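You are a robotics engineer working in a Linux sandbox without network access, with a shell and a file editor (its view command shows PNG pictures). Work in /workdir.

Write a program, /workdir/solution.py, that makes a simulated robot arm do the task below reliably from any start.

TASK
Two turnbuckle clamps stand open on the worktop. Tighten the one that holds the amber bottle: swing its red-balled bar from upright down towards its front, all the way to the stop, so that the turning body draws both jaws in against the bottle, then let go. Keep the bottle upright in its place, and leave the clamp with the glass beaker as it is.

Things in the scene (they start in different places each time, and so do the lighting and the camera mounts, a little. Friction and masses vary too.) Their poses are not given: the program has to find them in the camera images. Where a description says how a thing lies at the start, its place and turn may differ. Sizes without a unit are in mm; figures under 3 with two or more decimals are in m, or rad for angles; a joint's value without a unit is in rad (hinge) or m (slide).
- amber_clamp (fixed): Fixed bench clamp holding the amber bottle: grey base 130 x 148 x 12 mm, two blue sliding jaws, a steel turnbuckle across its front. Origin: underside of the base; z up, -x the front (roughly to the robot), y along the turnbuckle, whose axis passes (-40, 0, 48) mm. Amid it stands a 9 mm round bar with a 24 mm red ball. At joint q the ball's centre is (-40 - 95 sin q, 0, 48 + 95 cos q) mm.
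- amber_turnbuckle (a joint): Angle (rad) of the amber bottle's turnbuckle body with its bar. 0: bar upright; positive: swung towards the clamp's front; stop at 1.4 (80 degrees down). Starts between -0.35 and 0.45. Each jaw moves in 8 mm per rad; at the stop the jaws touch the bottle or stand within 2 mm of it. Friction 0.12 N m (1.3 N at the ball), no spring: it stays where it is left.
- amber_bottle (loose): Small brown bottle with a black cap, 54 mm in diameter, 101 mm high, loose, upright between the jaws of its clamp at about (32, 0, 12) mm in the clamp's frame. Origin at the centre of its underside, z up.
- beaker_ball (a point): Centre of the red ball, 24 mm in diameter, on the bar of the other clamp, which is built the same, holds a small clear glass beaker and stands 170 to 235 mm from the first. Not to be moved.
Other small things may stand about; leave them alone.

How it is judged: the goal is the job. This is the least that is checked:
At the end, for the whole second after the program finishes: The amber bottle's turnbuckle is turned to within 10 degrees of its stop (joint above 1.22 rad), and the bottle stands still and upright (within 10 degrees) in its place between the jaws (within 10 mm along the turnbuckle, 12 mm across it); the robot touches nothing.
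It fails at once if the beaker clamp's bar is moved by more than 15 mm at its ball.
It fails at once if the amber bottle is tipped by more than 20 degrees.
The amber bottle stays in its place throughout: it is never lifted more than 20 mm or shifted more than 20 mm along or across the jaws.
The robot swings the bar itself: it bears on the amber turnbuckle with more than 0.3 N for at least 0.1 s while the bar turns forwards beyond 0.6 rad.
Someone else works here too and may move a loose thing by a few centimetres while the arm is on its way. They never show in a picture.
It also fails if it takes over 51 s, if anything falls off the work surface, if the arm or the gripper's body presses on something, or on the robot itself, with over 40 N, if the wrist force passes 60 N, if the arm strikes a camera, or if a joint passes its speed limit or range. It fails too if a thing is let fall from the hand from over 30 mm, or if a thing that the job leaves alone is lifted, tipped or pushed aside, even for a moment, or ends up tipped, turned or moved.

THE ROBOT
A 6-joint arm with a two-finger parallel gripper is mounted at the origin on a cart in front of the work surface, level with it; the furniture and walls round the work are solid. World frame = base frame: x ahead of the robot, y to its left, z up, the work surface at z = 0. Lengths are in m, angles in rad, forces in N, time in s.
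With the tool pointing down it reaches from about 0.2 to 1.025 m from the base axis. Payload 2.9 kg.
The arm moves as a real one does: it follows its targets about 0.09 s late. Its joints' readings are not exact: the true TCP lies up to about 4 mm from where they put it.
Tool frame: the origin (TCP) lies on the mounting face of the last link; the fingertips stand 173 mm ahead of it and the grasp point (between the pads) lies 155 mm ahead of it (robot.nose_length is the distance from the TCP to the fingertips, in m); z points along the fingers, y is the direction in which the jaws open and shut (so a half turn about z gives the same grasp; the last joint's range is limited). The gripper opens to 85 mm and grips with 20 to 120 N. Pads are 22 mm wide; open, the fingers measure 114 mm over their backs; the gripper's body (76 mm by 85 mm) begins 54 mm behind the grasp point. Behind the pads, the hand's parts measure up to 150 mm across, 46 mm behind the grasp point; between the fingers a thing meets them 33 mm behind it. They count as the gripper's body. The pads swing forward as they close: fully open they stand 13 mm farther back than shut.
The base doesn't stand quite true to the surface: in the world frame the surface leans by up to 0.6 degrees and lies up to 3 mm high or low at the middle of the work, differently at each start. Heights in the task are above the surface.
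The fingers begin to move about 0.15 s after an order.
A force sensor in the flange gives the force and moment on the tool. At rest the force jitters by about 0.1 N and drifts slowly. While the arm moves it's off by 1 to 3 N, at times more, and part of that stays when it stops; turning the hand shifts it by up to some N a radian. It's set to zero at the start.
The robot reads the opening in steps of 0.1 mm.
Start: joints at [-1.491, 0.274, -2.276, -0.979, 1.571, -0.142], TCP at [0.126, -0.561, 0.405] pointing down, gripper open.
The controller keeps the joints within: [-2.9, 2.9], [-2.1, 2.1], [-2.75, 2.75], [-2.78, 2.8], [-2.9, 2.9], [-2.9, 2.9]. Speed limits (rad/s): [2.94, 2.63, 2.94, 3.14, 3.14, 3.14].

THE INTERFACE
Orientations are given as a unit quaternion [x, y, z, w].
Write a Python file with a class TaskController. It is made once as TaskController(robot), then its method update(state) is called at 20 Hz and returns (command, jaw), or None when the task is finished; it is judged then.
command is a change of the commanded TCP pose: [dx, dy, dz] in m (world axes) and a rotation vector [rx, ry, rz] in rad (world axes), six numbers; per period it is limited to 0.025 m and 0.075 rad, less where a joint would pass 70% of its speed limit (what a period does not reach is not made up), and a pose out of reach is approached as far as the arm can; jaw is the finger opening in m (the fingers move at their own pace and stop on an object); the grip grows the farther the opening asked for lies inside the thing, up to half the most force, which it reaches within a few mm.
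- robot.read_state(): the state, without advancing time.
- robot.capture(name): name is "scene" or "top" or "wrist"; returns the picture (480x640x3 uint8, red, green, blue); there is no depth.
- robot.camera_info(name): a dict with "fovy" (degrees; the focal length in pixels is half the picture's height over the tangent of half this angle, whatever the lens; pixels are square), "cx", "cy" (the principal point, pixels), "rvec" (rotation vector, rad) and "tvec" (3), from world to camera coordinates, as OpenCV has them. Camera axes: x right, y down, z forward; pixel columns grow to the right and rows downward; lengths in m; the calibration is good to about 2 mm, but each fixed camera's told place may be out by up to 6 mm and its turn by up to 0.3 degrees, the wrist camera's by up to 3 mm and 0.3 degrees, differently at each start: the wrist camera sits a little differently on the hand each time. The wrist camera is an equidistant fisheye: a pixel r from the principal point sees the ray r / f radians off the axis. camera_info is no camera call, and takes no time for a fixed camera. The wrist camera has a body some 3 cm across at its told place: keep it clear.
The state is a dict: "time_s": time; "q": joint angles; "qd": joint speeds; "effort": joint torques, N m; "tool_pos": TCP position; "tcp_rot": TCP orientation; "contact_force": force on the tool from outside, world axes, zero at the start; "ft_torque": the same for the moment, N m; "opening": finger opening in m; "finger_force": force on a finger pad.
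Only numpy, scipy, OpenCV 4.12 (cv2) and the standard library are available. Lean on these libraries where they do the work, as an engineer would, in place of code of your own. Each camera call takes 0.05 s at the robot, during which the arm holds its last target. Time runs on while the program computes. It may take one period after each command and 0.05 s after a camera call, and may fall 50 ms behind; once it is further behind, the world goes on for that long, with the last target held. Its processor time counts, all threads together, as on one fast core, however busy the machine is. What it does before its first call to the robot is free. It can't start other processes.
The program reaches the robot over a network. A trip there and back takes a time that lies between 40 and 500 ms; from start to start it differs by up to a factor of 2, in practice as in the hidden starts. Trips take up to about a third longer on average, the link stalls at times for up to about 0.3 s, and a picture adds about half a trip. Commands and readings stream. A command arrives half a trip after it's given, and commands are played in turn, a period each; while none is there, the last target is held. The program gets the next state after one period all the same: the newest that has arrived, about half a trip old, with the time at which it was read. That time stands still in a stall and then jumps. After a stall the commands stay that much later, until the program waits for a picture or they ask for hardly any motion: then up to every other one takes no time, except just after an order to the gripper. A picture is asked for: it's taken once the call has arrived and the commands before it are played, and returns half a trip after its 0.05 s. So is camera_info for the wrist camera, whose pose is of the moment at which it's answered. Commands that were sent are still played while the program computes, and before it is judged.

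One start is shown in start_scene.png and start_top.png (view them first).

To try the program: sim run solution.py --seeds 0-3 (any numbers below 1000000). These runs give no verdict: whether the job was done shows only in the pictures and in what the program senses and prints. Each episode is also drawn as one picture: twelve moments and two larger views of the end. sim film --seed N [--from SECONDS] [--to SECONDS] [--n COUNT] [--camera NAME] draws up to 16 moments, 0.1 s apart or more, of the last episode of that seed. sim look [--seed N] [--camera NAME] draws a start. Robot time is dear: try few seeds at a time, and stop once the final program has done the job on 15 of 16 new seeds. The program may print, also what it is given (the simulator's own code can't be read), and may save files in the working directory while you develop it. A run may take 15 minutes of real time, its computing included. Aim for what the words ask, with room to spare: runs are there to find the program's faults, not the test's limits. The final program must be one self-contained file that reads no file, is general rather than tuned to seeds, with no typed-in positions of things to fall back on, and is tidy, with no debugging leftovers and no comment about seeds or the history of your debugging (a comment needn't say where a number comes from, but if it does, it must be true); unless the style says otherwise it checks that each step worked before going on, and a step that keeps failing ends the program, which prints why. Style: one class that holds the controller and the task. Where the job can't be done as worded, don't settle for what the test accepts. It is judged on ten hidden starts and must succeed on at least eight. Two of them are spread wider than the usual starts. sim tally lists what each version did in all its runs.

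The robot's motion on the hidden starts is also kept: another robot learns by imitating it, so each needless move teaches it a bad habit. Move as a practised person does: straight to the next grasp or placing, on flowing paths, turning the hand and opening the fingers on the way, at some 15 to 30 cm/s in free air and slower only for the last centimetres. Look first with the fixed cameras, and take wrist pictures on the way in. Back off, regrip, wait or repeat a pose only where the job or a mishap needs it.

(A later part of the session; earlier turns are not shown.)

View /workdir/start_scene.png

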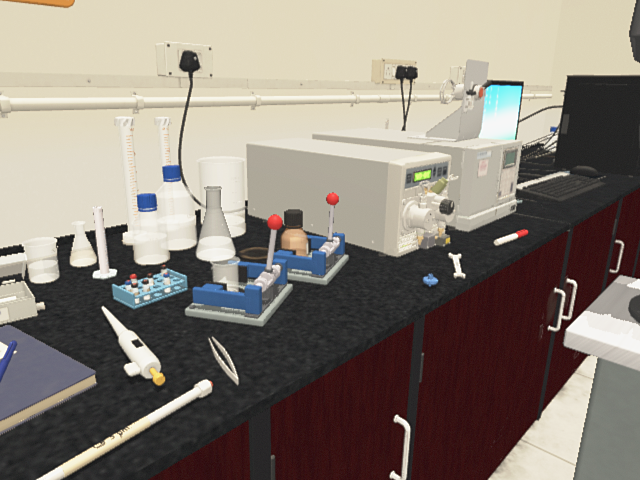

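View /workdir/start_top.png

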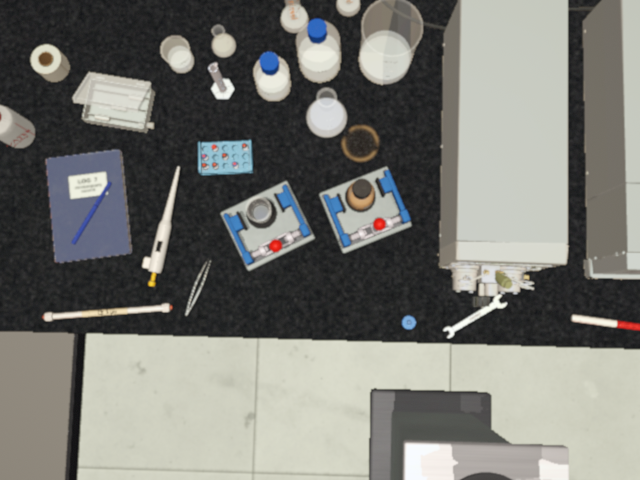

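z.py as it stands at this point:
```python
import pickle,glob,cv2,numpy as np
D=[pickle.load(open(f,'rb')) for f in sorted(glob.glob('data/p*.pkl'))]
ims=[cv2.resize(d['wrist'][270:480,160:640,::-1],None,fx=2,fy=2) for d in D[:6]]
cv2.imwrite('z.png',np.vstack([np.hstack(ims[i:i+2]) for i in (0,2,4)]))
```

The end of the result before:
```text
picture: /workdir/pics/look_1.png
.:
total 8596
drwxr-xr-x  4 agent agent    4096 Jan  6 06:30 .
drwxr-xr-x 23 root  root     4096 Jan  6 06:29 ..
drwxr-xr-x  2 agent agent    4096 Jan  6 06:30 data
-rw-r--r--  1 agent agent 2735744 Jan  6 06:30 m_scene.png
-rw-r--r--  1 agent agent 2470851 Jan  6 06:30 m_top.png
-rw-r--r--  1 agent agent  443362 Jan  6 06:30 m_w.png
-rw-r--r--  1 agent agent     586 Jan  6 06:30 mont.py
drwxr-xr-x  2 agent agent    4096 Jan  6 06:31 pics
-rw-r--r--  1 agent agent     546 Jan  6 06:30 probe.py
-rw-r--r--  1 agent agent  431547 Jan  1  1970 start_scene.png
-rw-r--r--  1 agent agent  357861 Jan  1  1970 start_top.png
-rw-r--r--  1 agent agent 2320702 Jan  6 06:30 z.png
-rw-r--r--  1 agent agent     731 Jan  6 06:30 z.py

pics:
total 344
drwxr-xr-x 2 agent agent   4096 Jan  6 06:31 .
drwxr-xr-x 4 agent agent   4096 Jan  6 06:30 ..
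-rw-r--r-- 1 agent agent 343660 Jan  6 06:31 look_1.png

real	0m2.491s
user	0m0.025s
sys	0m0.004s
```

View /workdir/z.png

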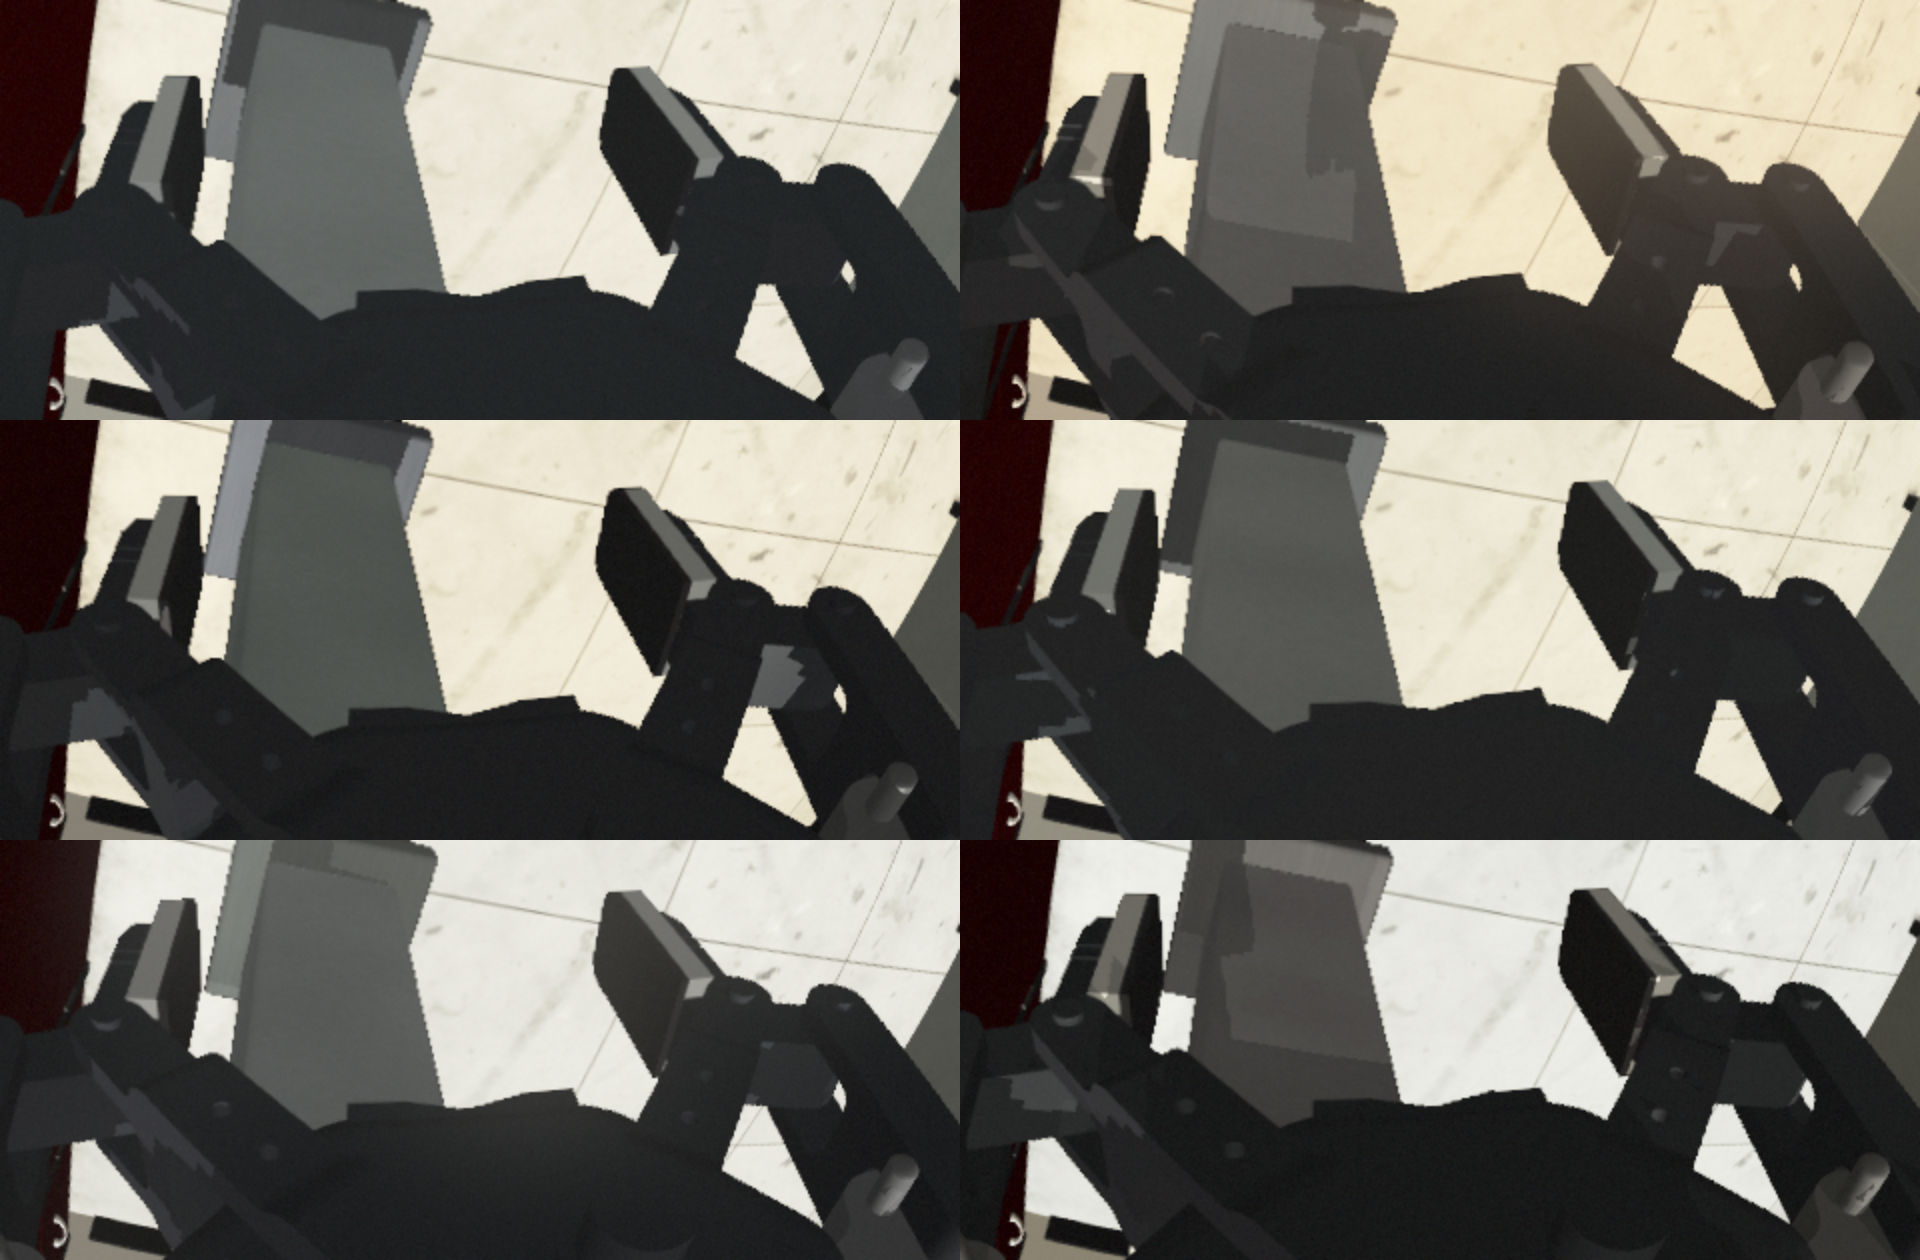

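```bash
cd /workdir; for s in $(seq 11 39); do sim look --seed $s --camera top >/dev/null; done; python3 - <<'E'
import cv2,numpy as np
ims=[cv2.imread(f'pics/look_{i}.png')[90:350,180:520] for i in range(1,31)]
cv2.imwrite('z.png',np.vstack([np.hstack(ims[i:i+6]) for i in range(0,30,6)]))
E
```

View /workdir/z.png

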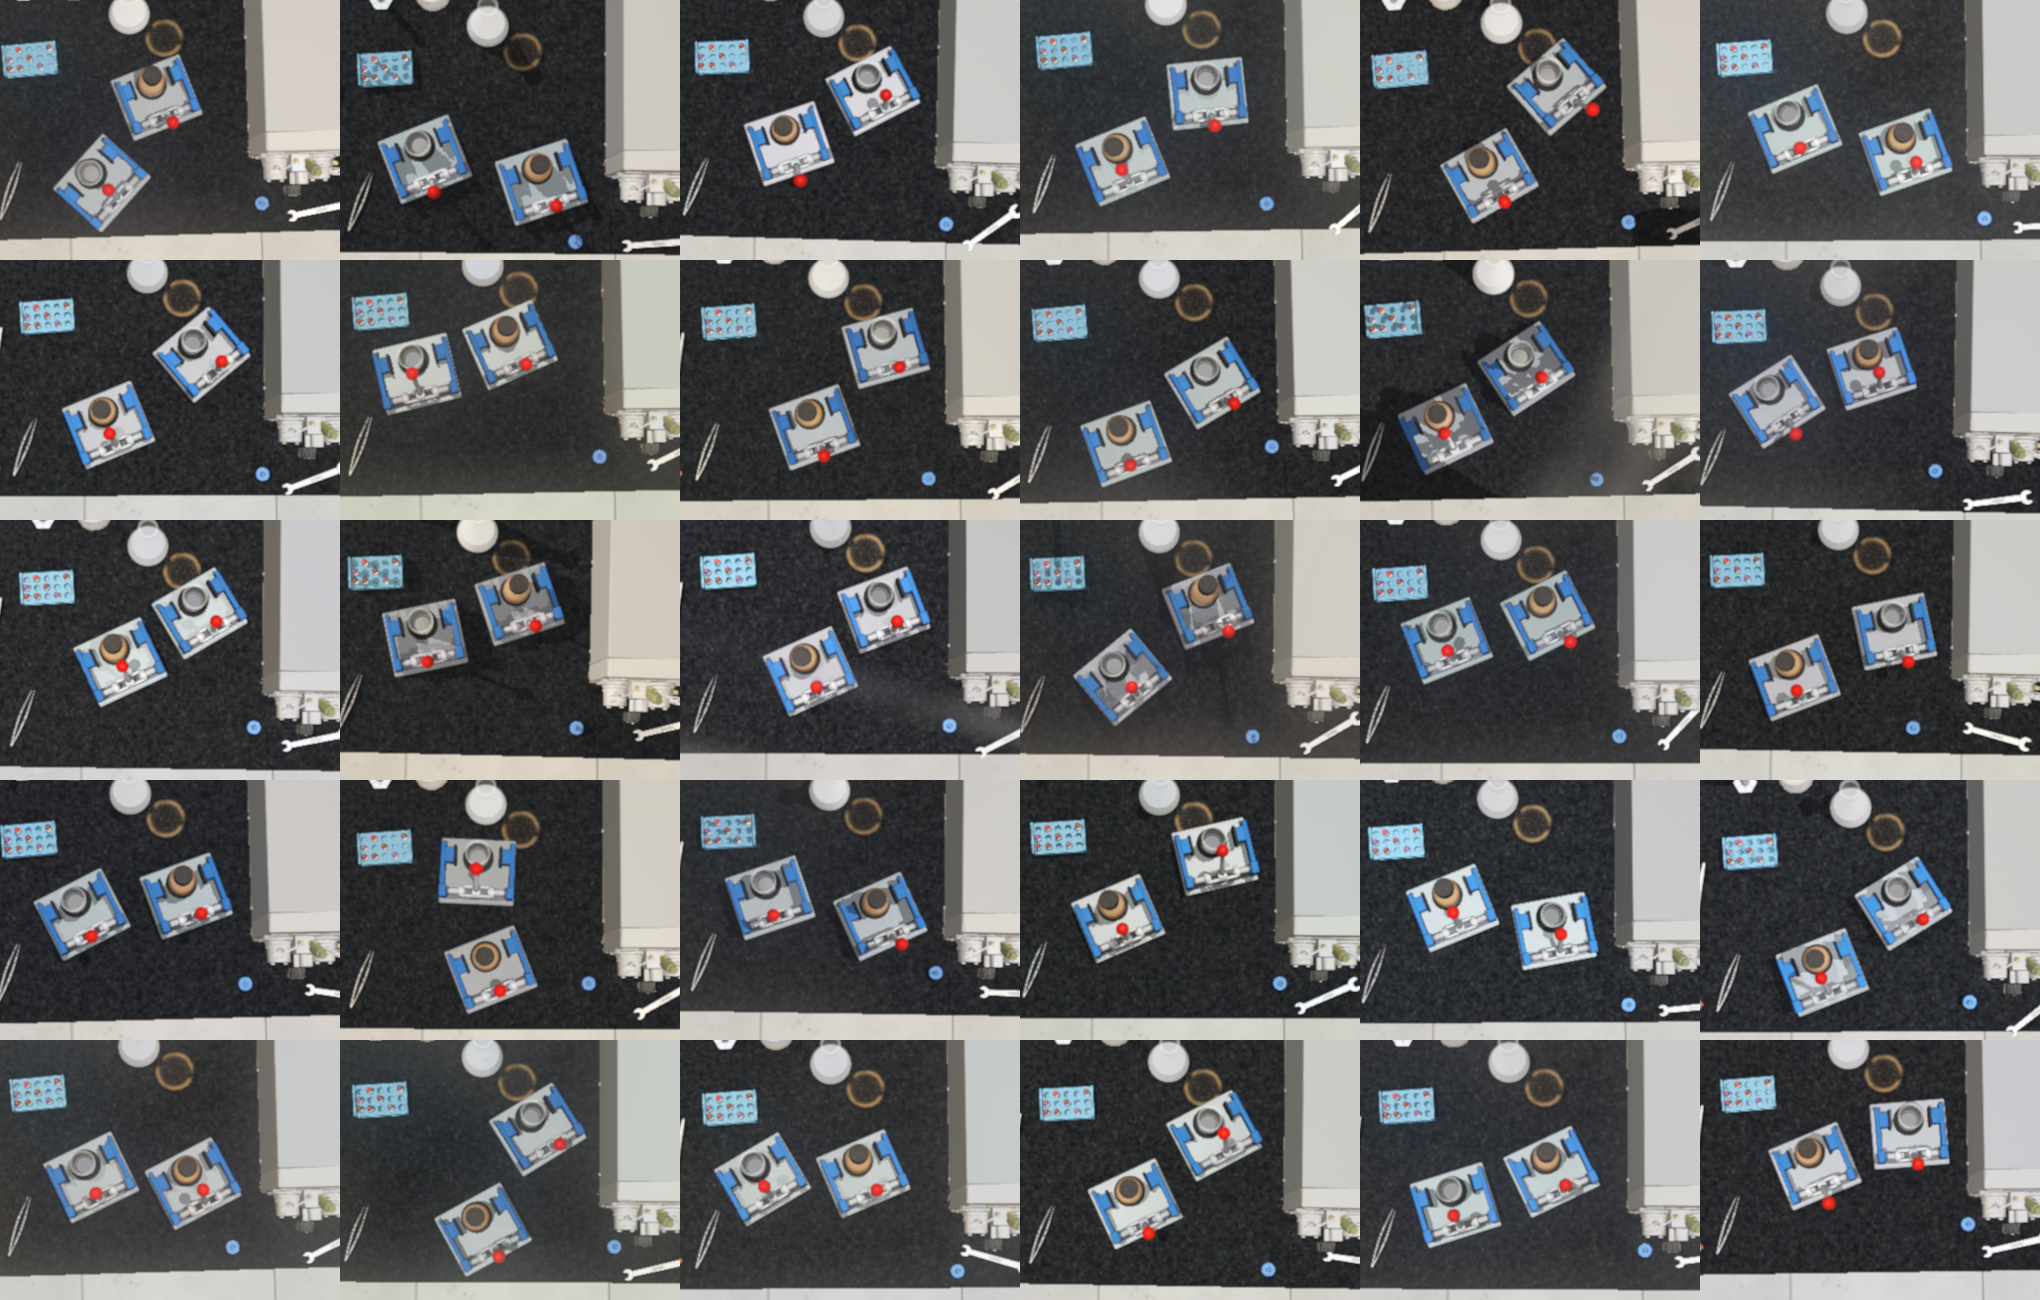

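```bash
cd /workdir; cat > solution.py <<'E'
"""Tighten the turnbuckle clamp that holds the amber bottle.

The top camera gives the clamp's pose and the angle of its bar, and one wrist picture on
the way in places the red ball relative to the hand. The hand, pointing down, pinches the
ball along the turnbuckle's axis, so that the ball can pivot between the pads, carries it
round its arc until the stop is felt, lets go and rises.
"""
import cv2
import numpy as np
from scipy.interpolate import BPoly
from scipy.ndimage import map_coordinates
from scipy.optimize import minimize
from scipy.spatial.transform import Rotation

PERIOD = 0.05
UP = np.array([0.0, 0.0, 1.0])

# The clamp, in its own frame (m, rad).
BASE_HALF_X, BASE_HALF_Y, BASE_TOP = 0.065, 0.074, 0.012
PIVOT = np.array([-0.040, 0.0, 0.048])
BAR_LENGTH = 0.095
BALL_RADIUS = 0.012
STOP_ANGLE = 1.4
BOTTLE_SHOULDER = np.array([0.032, 0.0, 0.070])
BOTTLE_RADIUS = 0.027

# The hand (m).
GRASP_DEPTH = 0.155
JAW_READY = 0.050
JAW_PINCH = 0.022
HOVER = 0.055
MIN_TRANSIT_RADIUS = 0.43

# Speeds (m/s) and acceleration (m/s^2).
TRANSIT_SPEED = 0.30
NEAR_SPEED = 0.15
SWING_SPEED = 0.12
CREEP_SPEED = 0.010
ACCELERATION = 0.6

# Forces (N).
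STOP_FORCE = 5.0
FORCE_LIMIT = 30.0

ATTEMPTS = 3


class TaskController:
    """Runs the task as a generator that yields one (command, jaw) pair per period."""

    def __init__(self, robot):
        self.robot = robot
        self.state = None
        self.position = None    # commanded grasp point
        self.rotation = None    # commanded tool orientation
        self.jaw = None         # commanded opening
        self.mount = None       # wrist camera: calibration and pose in the tool frame
        self.heading = None     # orientation of the amber bottle's clamp
        self.steps = self.task()

    def update(self, state):
        self.state = state
        try:
            return next(self.steps, None)
        except RuntimeError as error:
            print(f"Stopped: {error}")
            return None

    # ---------------------------------------------------------------- the task

    def task(self):
        self.position, self.rotation = self.measured_pose()
        self.jaw = self.state["opening"]
        origin, yaw, angle = self.find_amber_clamp()
        self.heading = Rotation.from_euler("z", yaw)
        self.read_wrist_mount()
        ball = origin + self.heading.apply(self.ball_offset(angle))
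        yield from self.approach(ball + HOVER * UP)
        ball = self.locate_ball(ball)
        origin = ball - self.heading.apply(self.ball_offset(angle))

        for _ in range(ATTEMPTS):
            fault = yield from self.grasp(ball)
            if not fault:
                fault = yield from self.swing(angle)
            yield from self.release()
            ball = self.locate_ball(self.position - HOVER * UP)
            angle = self.bar_angle(self.heading.inv().apply(ball - origin))
            if not fault and angle < STOP_ANGLE - 0.1:
                fault = "the bar is not at its stop"
            if not fault:
                print(f"Clamp tightened: stop felt, bar seen at {angle:.2f} rad.")
                return
            print(f"Attempt failed: {fault} (bar seen at {angle:.2f} rad).")
        raise RuntimeError(f"the clamp is not tight after {ATTEMPTS} attempts")

    def approach(self, goal):
        """Sweep round the base at the present height and come down on the goal."""
        start = self.position
        points = [start]
        for share in (0.3, 0.6):
            flat = (start + share * (goal - start))[:2]
            flat *= max(1.0, MIN_TRANSIT_RADIUS / np.linalg.norm(flat))
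            points.append(np.append(flat, start[2]))
        points += [np.append(goal[:2], start[2] + 0.03), goal]
        pointing_down = self.heading * Rotation.from_euler("x", np.pi)
        self.jaw = JAW_READY
        yield from self.follow(self.bezier(points), TRANSIT_SPEED, rotation=pointing_down)
        yield from self.hold(0.1)

    def grasp(self, ball):
        """Come down round the ball and pinch it. Returns a fault, or None."""
        goal = ball + self.position - self.measured_pose()[0]
        above = np.append(goal[:2], (self.position[2] + goal[2]) / 2)
        yield from self.follow(self.bezier([self.position, above, above, goal]), NEAR_SPEED)
        self.jaw = JAW_PINCH
        if not (yield from self.wait_for(self.holding_ball, 2.5)):
            return "the fingers did not close on the ball"
        return None

    def swing(self, angle):
        """Carry the held ball from the given bar angle to the stop. Returns a fault, or None."""
        origin = self.position - self.heading.apply(self.ball_offset(angle))
        arc = origin + self.heading.apply(self.ball_offset(np.linspace(angle, STOP_ANGLE - 0.03, 100)))
        yield from self.follow(arc, SWING_SPEED)
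        yield from self.hold(0.5)
        for a in np.arange(STOP_ANGLE - 0.03, STOP_ANGLE + 0.06, 0.003):
            yield self.command(origin + self.heading.apply(self.ball_offset(a)))
        yield from self.hold(0.5)
        return None

    def release(self):
        self.jaw = JAW_READY
        if not (yield from self.wait_for(lambda: self.state["opening"] > 2 * BALL_RADIUS + 0.004, 2.5)):
            raise RuntimeError("the fingers do not open")
        yield from self.follow(self.bezier([self.position, self.position + HOVER * UP]), NEAR_SPEED)
        yield from self.hold(0.1)

    def holding_ball(self):
        return abs(self.state["opening"] - 2 * BALL_RADIUS) < 0.004 and self.state["finger_force"] > 2.0

    # ---------------------------------------------------------------- motion

    def measured_pose(self):
        """The grasp point and the tool's orientation, as the joints report them."""
        rotation = Rotation.from_quat(self.state["tcp_rot"])
        return self.state["tool_pos"] + rotation.apply(GRASP_DEPTH * UP), rotation

    def command(self, position, rotation=None):
        """The command that takes the grasp point and the tool to a new pose."""
        rotation = self.rotation if rotation is None else rotation
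        shift = position - self.position + GRASP_DEPTH * (self.rotation.apply(UP) - rotation.apply(UP))
        turn = (rotation * self.rotation.inv()).as_rotvec()
        self.position, self.rotation = position, rotation
        return np.concatenate([shift, turn]), self.jaw

    def hold(self, seconds):
        for _ in range(round(seconds / PERIOD)):
            yield self.command(self.position)

    def wait_for(self, condition, seconds):
        """Hold still until the condition is met; returns whether it was in time."""
        for _ in range(round(seconds / PERIOD)):
            if condition():
                return True
            yield self.command(self.position)
        return False

    @staticmethod
    def bezier(points):
        return BPoly(np.array(points)[:, None, :], [0, 1])(np.linspace(0, 1, 200))

    def follow(self, path, speed, rotation=None):
        """Move along a polyline from rest to rest, turning the hand on the way."""
        along = np.append(0, np.cumsum(np.linalg.norm(np.diff(path, axis=0), axis=1)))
        ramp = min(1.5 * speed / ACCELERATION, np.sqrt(1.5 * along[-1] / ACCELERATION))
        duration = ramp + max(ramp, along[-1] / speed)
        count = int(np.ceil(duration / PERIOD))
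        times = (np.arange(count) + 0.5) * duration / count
        pace = np.sin(np.pi / 2 * np.clip(np.minimum(times, duration - times) / ramp, 0, 1)) ** 2
        first = self.rotation
        turn = np.zeros(3) if rotation is None else (rotation * first.inv()).as_rotvec()
        for share in np.cumsum(pace) / pace.sum():
            position = np.array([np.interp(share * along[-1], along, axis) for axis in path.T])
            yield self.command(position, Rotation.from_rotvec(share * turn) * first)

    # ---------------------------------------------------------------- clamp geometry

    @staticmethod
    def ball_offset(angle):
        """The ball's centre in the clamp's frame, for one bar angle or an array of them."""
        return PIVOT + BAR_LENGTH * np.stack([-np.sin(angle), 0 * angle, np.cos(angle)], axis=-1)

    @staticmethod
    def bar_angle(ball):
        """The bar angle for a ball centre given in the clamp's frame."""
        return np.arctan2(PIVOT[0] - ball[0], ball[2] - PIVOT[2])

    @staticmethod
    def place(points, x, y, yaw):
        """Clamp-frame points in the world, for one clamp pose or arrays of poses."""
        x, y, yaw = (np.asarray(value)[..., None] for value in (x, y, yaw))
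        cos, sin = np.cos(yaw), np.sin(yaw)
        px, py, pz = points.T
        return np.stack(np.broadcast_arrays(x + cos * px - sin * py, y + sin * px + cos * py, pz), axis=-1)

    # ---------------------------------------------------------------- cameras

    def camera(self, name):
        """Focal length, principal point, place and camera-to-world rotation."""
        info = self.robot.camera_info(name)
        half_view = np.radians(info["fovy"]) / 2
        rotation = Rotation.from_rotvec(info["rvec"]).inv()
        return {"focal": 240 / (half_view if name == "wrist" else np.tan(half_view)),
                "centre": np.array([info["cx"], info["cy"]]),
                "place": -rotation.apply(info["tvec"]),
                "rotation": rotation}

    @staticmethod
    def sample(channel, camera, points):
        """A fixed camera's picture values at world points."""
        local = (points - camera["place"]) @ camera["rotation"].as_matrix()
        column, row = np.moveaxis(camera["centre"] + camera["focal"] * local[..., :2] / local[..., 2:], -1, 0)
        return map_coordinates(channel, [row, column], order=1, mode="nearest")

    @staticmethod
    def red_discs(picture):
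        """Outlines (N x 2 pixels) of the round red patches in a picture."""
        red, green, blue = cv2.split(picture.astype(np.float32))
        rest = np.maximum(green, blue)
        mask = (red > 1.7 * rest) & (red - rest > 40) & (green - blue < 0.25 * (red - blue))
        contours, _ = cv2.findContours(mask.astype(np.uint8), cv2.RETR_EXTERNAL, cv2.CHAIN_APPROX_NONE)
        return [contour[:, 0].astype(float) for contour in contours if len(contour) >= 16
                and cv2.contourArea(cv2.convexHull(contour)) > 0.65 * np.pi * cv2.minEnclosingCircle(contour)[1] ** 2]

    def find_amber_clamp(self):
        """Origin, yaw and bar angle of the clamp with the amber bottle, from the top camera."""
        camera = self.camera("top")
        for _ in range(ATTEMPTS):
            picture = self.robot.capture("top")
            brightness = picture.max(axis=2).astype(np.float32)
            red, green, blue = cv2.split(picture.astype(np.float32))
            amber = ((red - blue > 0.25 * red + 5) & (green - blue > 0.25 * (red - blue))
                     & (red > green)).astype(np.float32)
            turns = np.linspace(0, 2 * np.pi, 36, endpoint=False)
            shoulder = BOTTLE_SHOULDER + np.array([[radius * np.cos(turn), radius * np.sin(turn), 0]
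                                                   for radius in BOTTLE_RADIUS * np.array([0.6, 0.75, 0.9])
                                                   for turn in turns])
            ball_size = camera["focal"] * BALL_RADIUS / (camera["place"][2] - PIVOT[2] - BAR_LENGTH)
            clamps = []
            for outline in self.red_discs(picture):
                pixel, _, _ = ellipse = cv2.fitEllipse(outline.astype(np.float32))
                if not 0.7 < np.mean(ellipse[1]) / (2 * ball_size) < 1.3:
                    continue
                ray = camera["rotation"].apply(np.append((pixel - camera["centre"]) / camera["focal"], 1))
                contrast, pose, angle = self.fit_clamp(brightness, camera, ray)
                share = self.sample(amber, camera, self.place(shoulder, *pose)).mean()
                print("DBG", contrast, pose, angle, share)
                if contrast > 4.0 and share > 0.15:
                    clamps.append((share, pose, angle))
            if clamps:
                _, (x, y, yaw), angle = max(clamps, key=lambda clamp: clamp[0])
                return np.array([x, y, 0.0]), yaw, angle
        raise RuntimeError("no clamp with an amber bottle is seen")

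    def fit_clamp(self, brightness, camera, ray):
        """Fit the base's outline under a ball seen along a ray: contrast, (x, y, yaw), bar angle."""
        spread = np.linspace(-0.9, 0.9, 12)
        square = np.array([point for side in (-1, 1) for s in spread for point in ((side, s, 0), (s, side, 0))])
        edge = square * [BASE_HALF_X, BASE_HALF_Y, 0] + BASE_TOP * UP
        outward = np.trunc(square)

        def contrast(pose, margin):
            inside, outside = (self.sample(brightness, camera, self.place(edge + step * outward, *pose))
                               for step in (-margin, margin))
            return np.sqrt(np.maximum(inside - outside, 0)).mean(axis=-1)

        def ball_at(angle):
            height = self.ball_offset(angle)[..., 2:]
            return camera["place"] + ray * (height - camera["place"][2]) / ray[2]

        # With the ball on its ray, a yaw and a bar angle fix the whole pose.
        bearing = np.arctan2(*ball_at(0.0)[1::-1])
        yaws, angles = np.meshgrid(bearing + np.arange(-1.2, 1.2, 0.06), np.arange(-0.6, 0.8, 0.04))
        balls, reach = ball_at(angles), self.ball_offset(angles)[..., 0]
        poses = np.array([balls[..., 0] - reach * np.cos(yaws), balls[..., 1] - reach * np.sin(yaws), yaws])
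        best = contrast(poses, 0.004).argmax()
        guess = poses.reshape(3, -1)[:, best]
        simplex = np.vstack([guess, guess + np.diag([0.002, 0.002, 0.03])])
        fit = minimize(lambda pose: -contrast(pose, 0.002), guess, method="Nelder-Mead",
                       options={"initial_simplex": simplex, "xatol": 5e-4, "fatol": 5e-3})
        x, y, yaw = fit.x
        angles = np.arange(-0.7, 0.9, 0.002)
        misses = self.place(self.ball_offset(angles), x, y, yaw) - ball_at(angles)
        return -fit.fun, fit.x, angles[np.linalg.norm(misses, axis=1).argmin()]

    def read_wrist_mount(self):
        """Note where the wrist camera sits relative to the grasp point, with the arm at rest."""
        self.mount = self.camera("wrist")
        position, rotation = self.measured_pose()
        self.mount["place"] = rotation.inv().apply(self.mount["place"] - position)
        self.mount["rotation"] = rotation.inv() * self.mount["rotation"]

    def locate_ball(self, expected):
        """The centre of the red ball near the expected place, from a wrist picture."""
        for _ in range(ATTEMPTS):
            picture = self.robot.capture("wrist")
            self.state = self.robot.read_state()
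            position, rotation = self.measured_pose()
            balls = [position + rotation.apply(self.ball_in_hand(outline)) for outline in self.red_discs(picture)]
            balls = [ball for ball in balls if np.linalg.norm(ball - expected) < 0.04]
            print("DBG wrist", expected, balls)
            if balls:
                return min(balls, key=lambda ball: np.linalg.norm(ball - expected))
        raise RuntimeError("the wrist camera does not see the ball where it should be")

    def ball_in_hand(self, outline):
        """A ball's centre relative to the grasp point, from the cone its fisheye outline spans."""
        offsets = (outline - self.mount["centre"]) / self.mount["focal"]
        off_axis = np.linalg.norm(offsets, axis=1, keepdims=True)
        rays = np.hstack([offsets * np.sinc(off_axis / np.pi), np.cos(off_axis)])
        axis = np.linalg.lstsq(rays, np.ones(len(rays)), rcond=None)[0]
        axis /= np.linalg.norm(axis)
        # The outline runs through the centres of the patch's outermost pixels.
        half_angle = np.median(np.arccos(np.minimum(rays @ axis, 1))) + 0.5 / self.mount["focal"]
        return self.mount["place"] + self.mount["rotation"].apply(axis * BALL_RADIUS / np.sin(half_angle))
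E
cat > off.py <<'E'
import pickle,glob,cv2,numpy as np,time,solution as S
np.set_printoptions(precision=4,suppress=True)
D=[pickle.load(open(f,'rb')) for f in sorted(glob.glob('data/p*.pkl'))]
D+=[dict(top=cv2.imread(f'pics/look_{i}.png')[:,:,::-1].copy(),top_i=D[5]['top_i']) for i in range(1,31)]
class Rb:
    def __init__(s,d):s.d=d
    def capture(s,n):return s.d[n]
    def camera_info(s,n):return s.d[n+'_i']
ims=[]
for d in D:
    c=S.TaskController(Rb(d));t=time.time();o,yaw,a=c.find_amber_clamp();print('   =>',o,round(yaw,3),round(a,3),round(time.time()-t,3))
    cam=c.camera('top');P=c.place(np.array([[.065,.074,.012],[-.065,.074,.012],[-.065,-.074,.012],[.065,-.074,.012],c.ball_offset(a)]),o[0],o[1],yaw)
    l=(P-cam['place'])@cam['rotation'].as_matrix();uv=cam['centre']+cam['focal']*l[:,:2]/l[:,2:]
    m=uv[:4].mean(0).astype(int)-55;im=cv2.resize(d['top'][m[1]:m[1]+110,m[0]:m[0]+110,::-1],None,fx=3,fy=3,interpolation=cv2.INTER_CUBIC)
    q=((uv-m+.5)*3-.5).round().astype(np.int32);cv2.polylines(im,[q[:4]],True,(0,255,0));cv2.circle(im,tuple(map(int,q[4])),2,(0,255,0),-1);ims.append(im)
cv2.imwrite('z.png',np.vstack([np.hstack(ims[i:i+6]) for i in range(0,36,6)]))
E
python3 off.py
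```

View /workdir/z.png

```text
DBG 10.25011157989502 [0.5751 0.4476 0.4605] -0.05399999999999938 0.0
DBG 9.91685962677002 [0.6127 0.2468 0.3189] 0.1380000000000008 0.4280469
   => [0.6127 0.2468 0.    ] 0.319 0.138 0.06
DBG 9.82826042175293 [0.4901 0.3938 0.5106] 0.014000000000000679 0.5764875
DBG 8.572693824768066 [0.6429 0.2365 0.4141] -0.14999999999999947 0.0
   => [0.4901 0.3938 0.    ] 0.511 0.014 0.042
DBG 9.229048728942871 [0.5666 0.4602 0.2498] 0.02800000000000069 0.0
DBG 9.70789909362793 [0.6263 0.2252 0.3377] 0.2620000000000009 0.47591802
   => [0.6263 0.2252 0.    ] 0.338 0.262 0.042
DBG 10.019755363464355 [0.4541 0.3154 0.4366] 0.24200000000000088 0.53799736
DBG 10.048954963684082 [0.6565 0.2006 0.0719] 0.2660000000000009 0.0
   => [0.4541 0.3154 0.    ] 0.437 0.242 0.04
DBG 10.603304862976074 [0.5356 0.4401 0.1098] -0.16799999999999948 0.0
DBG 10.551472663879395 [0.6214 0.2513 0.3307] 0.44200000000000106 0.43596432
   => [0.6214 0.2513 0.    ] 0.331 0.442 0.042
DBG 10.472125053405762 [0.4652 0.3946 0.3739] 0.09000000000000075 0.576266
DBG 9.93828296661377 [0.6312 0.235  0.0058] 0.22800000000000087 0.0
   => [0.4652 0.3946 0.    ] 0.374 0.09 0.04
DBG 9.62350082397461 [0.458  0.4131 0.8195] -0.14399999999999946 0.0
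DBG 8.921878814697266 [0.6259 0.3017 0.3502] 0.33400000000000096 0.5112795
   => [0.6259 0.3017 0.    ] 0.35 0.334 0.039
DBG 8.559420585632324 [0.4556 0.2175 0.2951] 0.11600000000000077 0.552086
DBG 8.140710830688477 [0.5061 0.4469 0.3565] 0.370000000000001 0.0
   => [0.4556 0.2175 0.    ] 0.295 0.116 0.038
DBG 10.735496520996094 [0.5358 0.3976 0.3094] 0.4680000000000011 0.4139867
DBG 9.3147611618042 [0.6379 0.2283 0.4526] -0.0759999999999994 0.0067097805
   => [0.5358 0.3976 0.    ] 0.309 0.468 0.038
DBG 8.477731704711914 [0.5001 0.412  0.3624] -0.1759999999999995 0.40102932
DBG 7.86989164352417 [0.6324 0.2404 0.0757] 0.42400000000000104 0.0
   => [0.5001 0.412  0.    ] 0.362 -0.176 0.04
DBG 8.296066284179688 [0.4713 0.3584 0.4985] 0.23200000000000087 0.5916099
DBG 8.363728523254395 [0.6462 0.2212 0.6945] 0.4900000000000011 0.0
   => [0.4713 0.3584 0.    ] 0.498 0.232 0.037
DBG 8.932829856872559 [0.5161 0.2035 0.3151] -0.10199999999999942 0.35850132
DBG 9.040985107421875 [0.5659 0.4247 0.3765] 0.13400000000000079 0.0
   => [0.5161 0.2035 0.    ] 0.315 -0.102 0.037
DBG 10.782553672790527 [0.493  0.4003 0.3718] -0.16399999999999948 0.49358863
DBG 9.309178352355957 [0.6306 0.2112 0.6723] 0.02800000000000069 0.0
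   => [0.493  0.4003 0.    ] 0.372 -0.164 0.038
DBG 7.258538722991943 [0.5962 0.4639 0.2144] -0.24999999999999956 0.0
DBG 7.531774520874023 [0.6505 0.2752 0.3861] 0.24400000000000088 0.30368546
   => [0.6505 0.2752 0.    ] 0.386 0.244 0.037
DBG 9.27612018585205 [0.4875 0.3484 0.3211] 0.23400000000000087 0.5167683
DBG 9.572850227355957 [0.6422 0.2034 0.2524] 0.18200000000000083 0.000532194
   => [0.4875 0.3484 0.    ] 0.321 0.234 0.037
DBG 9.735681533813477 [0.4561 0.4047 0.3316] 0.05000000000000071 0.49243322
DBG 10.00064468383789 [0.5736 0.2318 0.5184] 0.22800000000000087 0.0
   => [0.4561 0.4047 0.    ] 0.332 0.05 0.039
DBG 8.062125205993652 [0.4861 0.4451 0.4254] -0.24599999999999955 0.4919006
DBG 8.106908798217773 [0.6037 0.2814 0.5687] 0.010000000000000675 0.0
   => [0.4861 0.4451 0.    ] 0.425 -0.246 0.04
DBG 8.76270580291748 [0.5414 0.461  0.557 ] 0.4900000000000011 0.0
DBG 9.596291542053223 [0.6036 0.27   0.2938] -0.14799999999999947 0.30217987
   => [0.6036 0.27   0.    ] 0.294 -0.148 0.039
DBG 10.98681640625 [0.5382 0.3754 0.4163] -0.21199999999999952 0.46666858
DBG 9.83742618560791 [0.633  0.2151 0.504 ] 0.022000000000000686 0.0
   => [0.5382 0.3754 0.    ] 0.416 -0.212 0.046
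DBG 8.894865989685059 [0.588  0.4445 0.1883] 0.23000000000000087 0.0
DBG 9.042441368103027 [0.6522 0.2553 0.2953] 0.2800000000000009 0.3896793
   => [0.6522 0.2553 0.    ] 0.295 0.28 0.036
DBG 9.79921817779541 [0.5194 0.3559 0.3993] 0.014000000000000679 0.40537933
DBG 8.803281784057617 [0.6405 0.2028 0.3356] 0.05000000000000071 0.0
   => [0.5194 0.3559 0.    ] 0.399 0.014 0.038
DBG 9.404417991638184 [0.509  0.4106 0.6725] -0.035999999999999366 0.0
DBG 8.421860694885254 [0.6473 0.2385 0.3565] 0.370000000000001 0.3848552
   => [0.6473 0.2385 0.    ] 0.356 0.37 0.037
DBG 9.5765380859375 [0.5825 0.4422 0.3581] -0.02799999999999936 0.0
DBG 8.930957794189453 [0.6285 0.2395 0.4471] 0.390000000000001 0.3587354
   => [0.6285 0.2395 0.    ] 0.447 0.39 0.036
DBG 10.395421028137207 [0.5083 0.4266 0.3422] -0.045999999999999375 0.46248448
DBG 9.662238121032715 [0.5962 0.2273 0.1845] 0.374000000000001 0.0
   => [0.5083 0.4266 0.    ] 0.342 -0.046 0.04
DBG 8.786412239074707 [0.5556 0.45   0.4587] 0.21400000000000086 0.0
DBG 8.408763885498047 [0.5878 0.2433 0.3278] 0.13200000000000078 0.4450545
   => [0.5878 0.2433 0.    ] 0.328 0.132 0.038
DBG 9.638826370239258 [0.4431 0.3172 0.3539] 0.044000000000000705 0.58002245
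DBG 9.435336112976074 [ 0.6381  0.3399 -0.0659] -0.2699999999999996 0.0
   => [0.4431 0.3172 0.    ] 0.354 0.044 0.039
DBG 9.275463104248047 [0.5464 0.2168 0.4062] 0.32400000000000095 0.46417117
DBG 9.734400749206543 [0.5882 0.4343 0.3042] 0.11400000000000077 0.0
   => [0.5464 0.2168 0.    ] 0.406 0.324 0.04
DBG 10.318158149719238 [0.5462 0.4191 0.392 ] -0.045999999999999375 0.42162153
DBG 9.361321449279785 [0.6676 0.2197 0.2124] -0.2879999999999996 0.0051328163
   => [0.5462 0.4191 0.    ] 0.392 -0.046 0.039
DBG 10.331908226013184 [0.518  0.2271 0.1697] -0.25599999999999956 0.0
DBG 10.583015441894531 [0.5676 0.4309 0.3662] -0.16199999999999948 0.38807338
   => [0.5676 0.4309 0.    ] 0.366 -0.162 0.039
DBG 10.450702667236328 [0.4381 0.3745 0.3592] -0.2919999999999996 0.5088952
DBG 9.806755065917969 [0.5718 0.2094 0.5324] 0.10800000000000076 0.0
   => [0.4381 0.3745 0.    ] 0.359 -0.292 0.039
DBG 9.025416374206543 [0.5491 0.4328 0.4342] 0.06600000000000072 0.0
DBG 8.822273254394531 [0.5339 0.2286 0.4596] -0.15599999999999947 0.40697324
   => [0.5339 0.2286 0.    ] 0.46 -0.156 0.044
DBG 8.66165542602539 [0.4428 0.3328 0.4829] 0.20000000000000084 0.5205713
DBG 8.430752754211426 [0.6405 0.2191 0.5302] 0.18600000000000083 0.0
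   => [0.4428 0.3328 0.    ] 0.483 0.2 0.042
DBG 9.301405906677246 [0.5523 0.2505 0.3853] 0.07000000000000073 0.46793333
DBG 9.97371768951416 [0.5454 0.4507 0.518 ] -0.11399999999999944 0.0
   => [0.5523 0.2505 0.    ] 0.385 0.07 0.041
DBG 9.799810409545898 [0.4954 0.3864 0.4234] 0.30200000000000093 0.45756477
DBG 8.435565948486328 [0.6285 0.2265 0.461 ] -0.23599999999999954 0.00034638107
   => [0.4954 0.3864 0.    ] 0.423 0.302 0.041
DBG 9.508179664611816 [0.493  0.4277 0.2839] -0.13599999999999945 0.0
DBG 8.567845344543457 [0.5559 0.2339 0.4227] 0.022000000000000686 0.4269441
   => [0.5559 0.2339 0.    ] 0.423 0.022 0.049
DBG 9.839832305908203 [0.5704 0.3855 0.373 ] 0.5160000000000011 0.41190395
DBG 9.852555274963379 [0.6308 0.1964 0.0593] 0.378000000000001 0.0
   => [0.5704 0.3855 0.    ] 0.373 0.516 0.043
```

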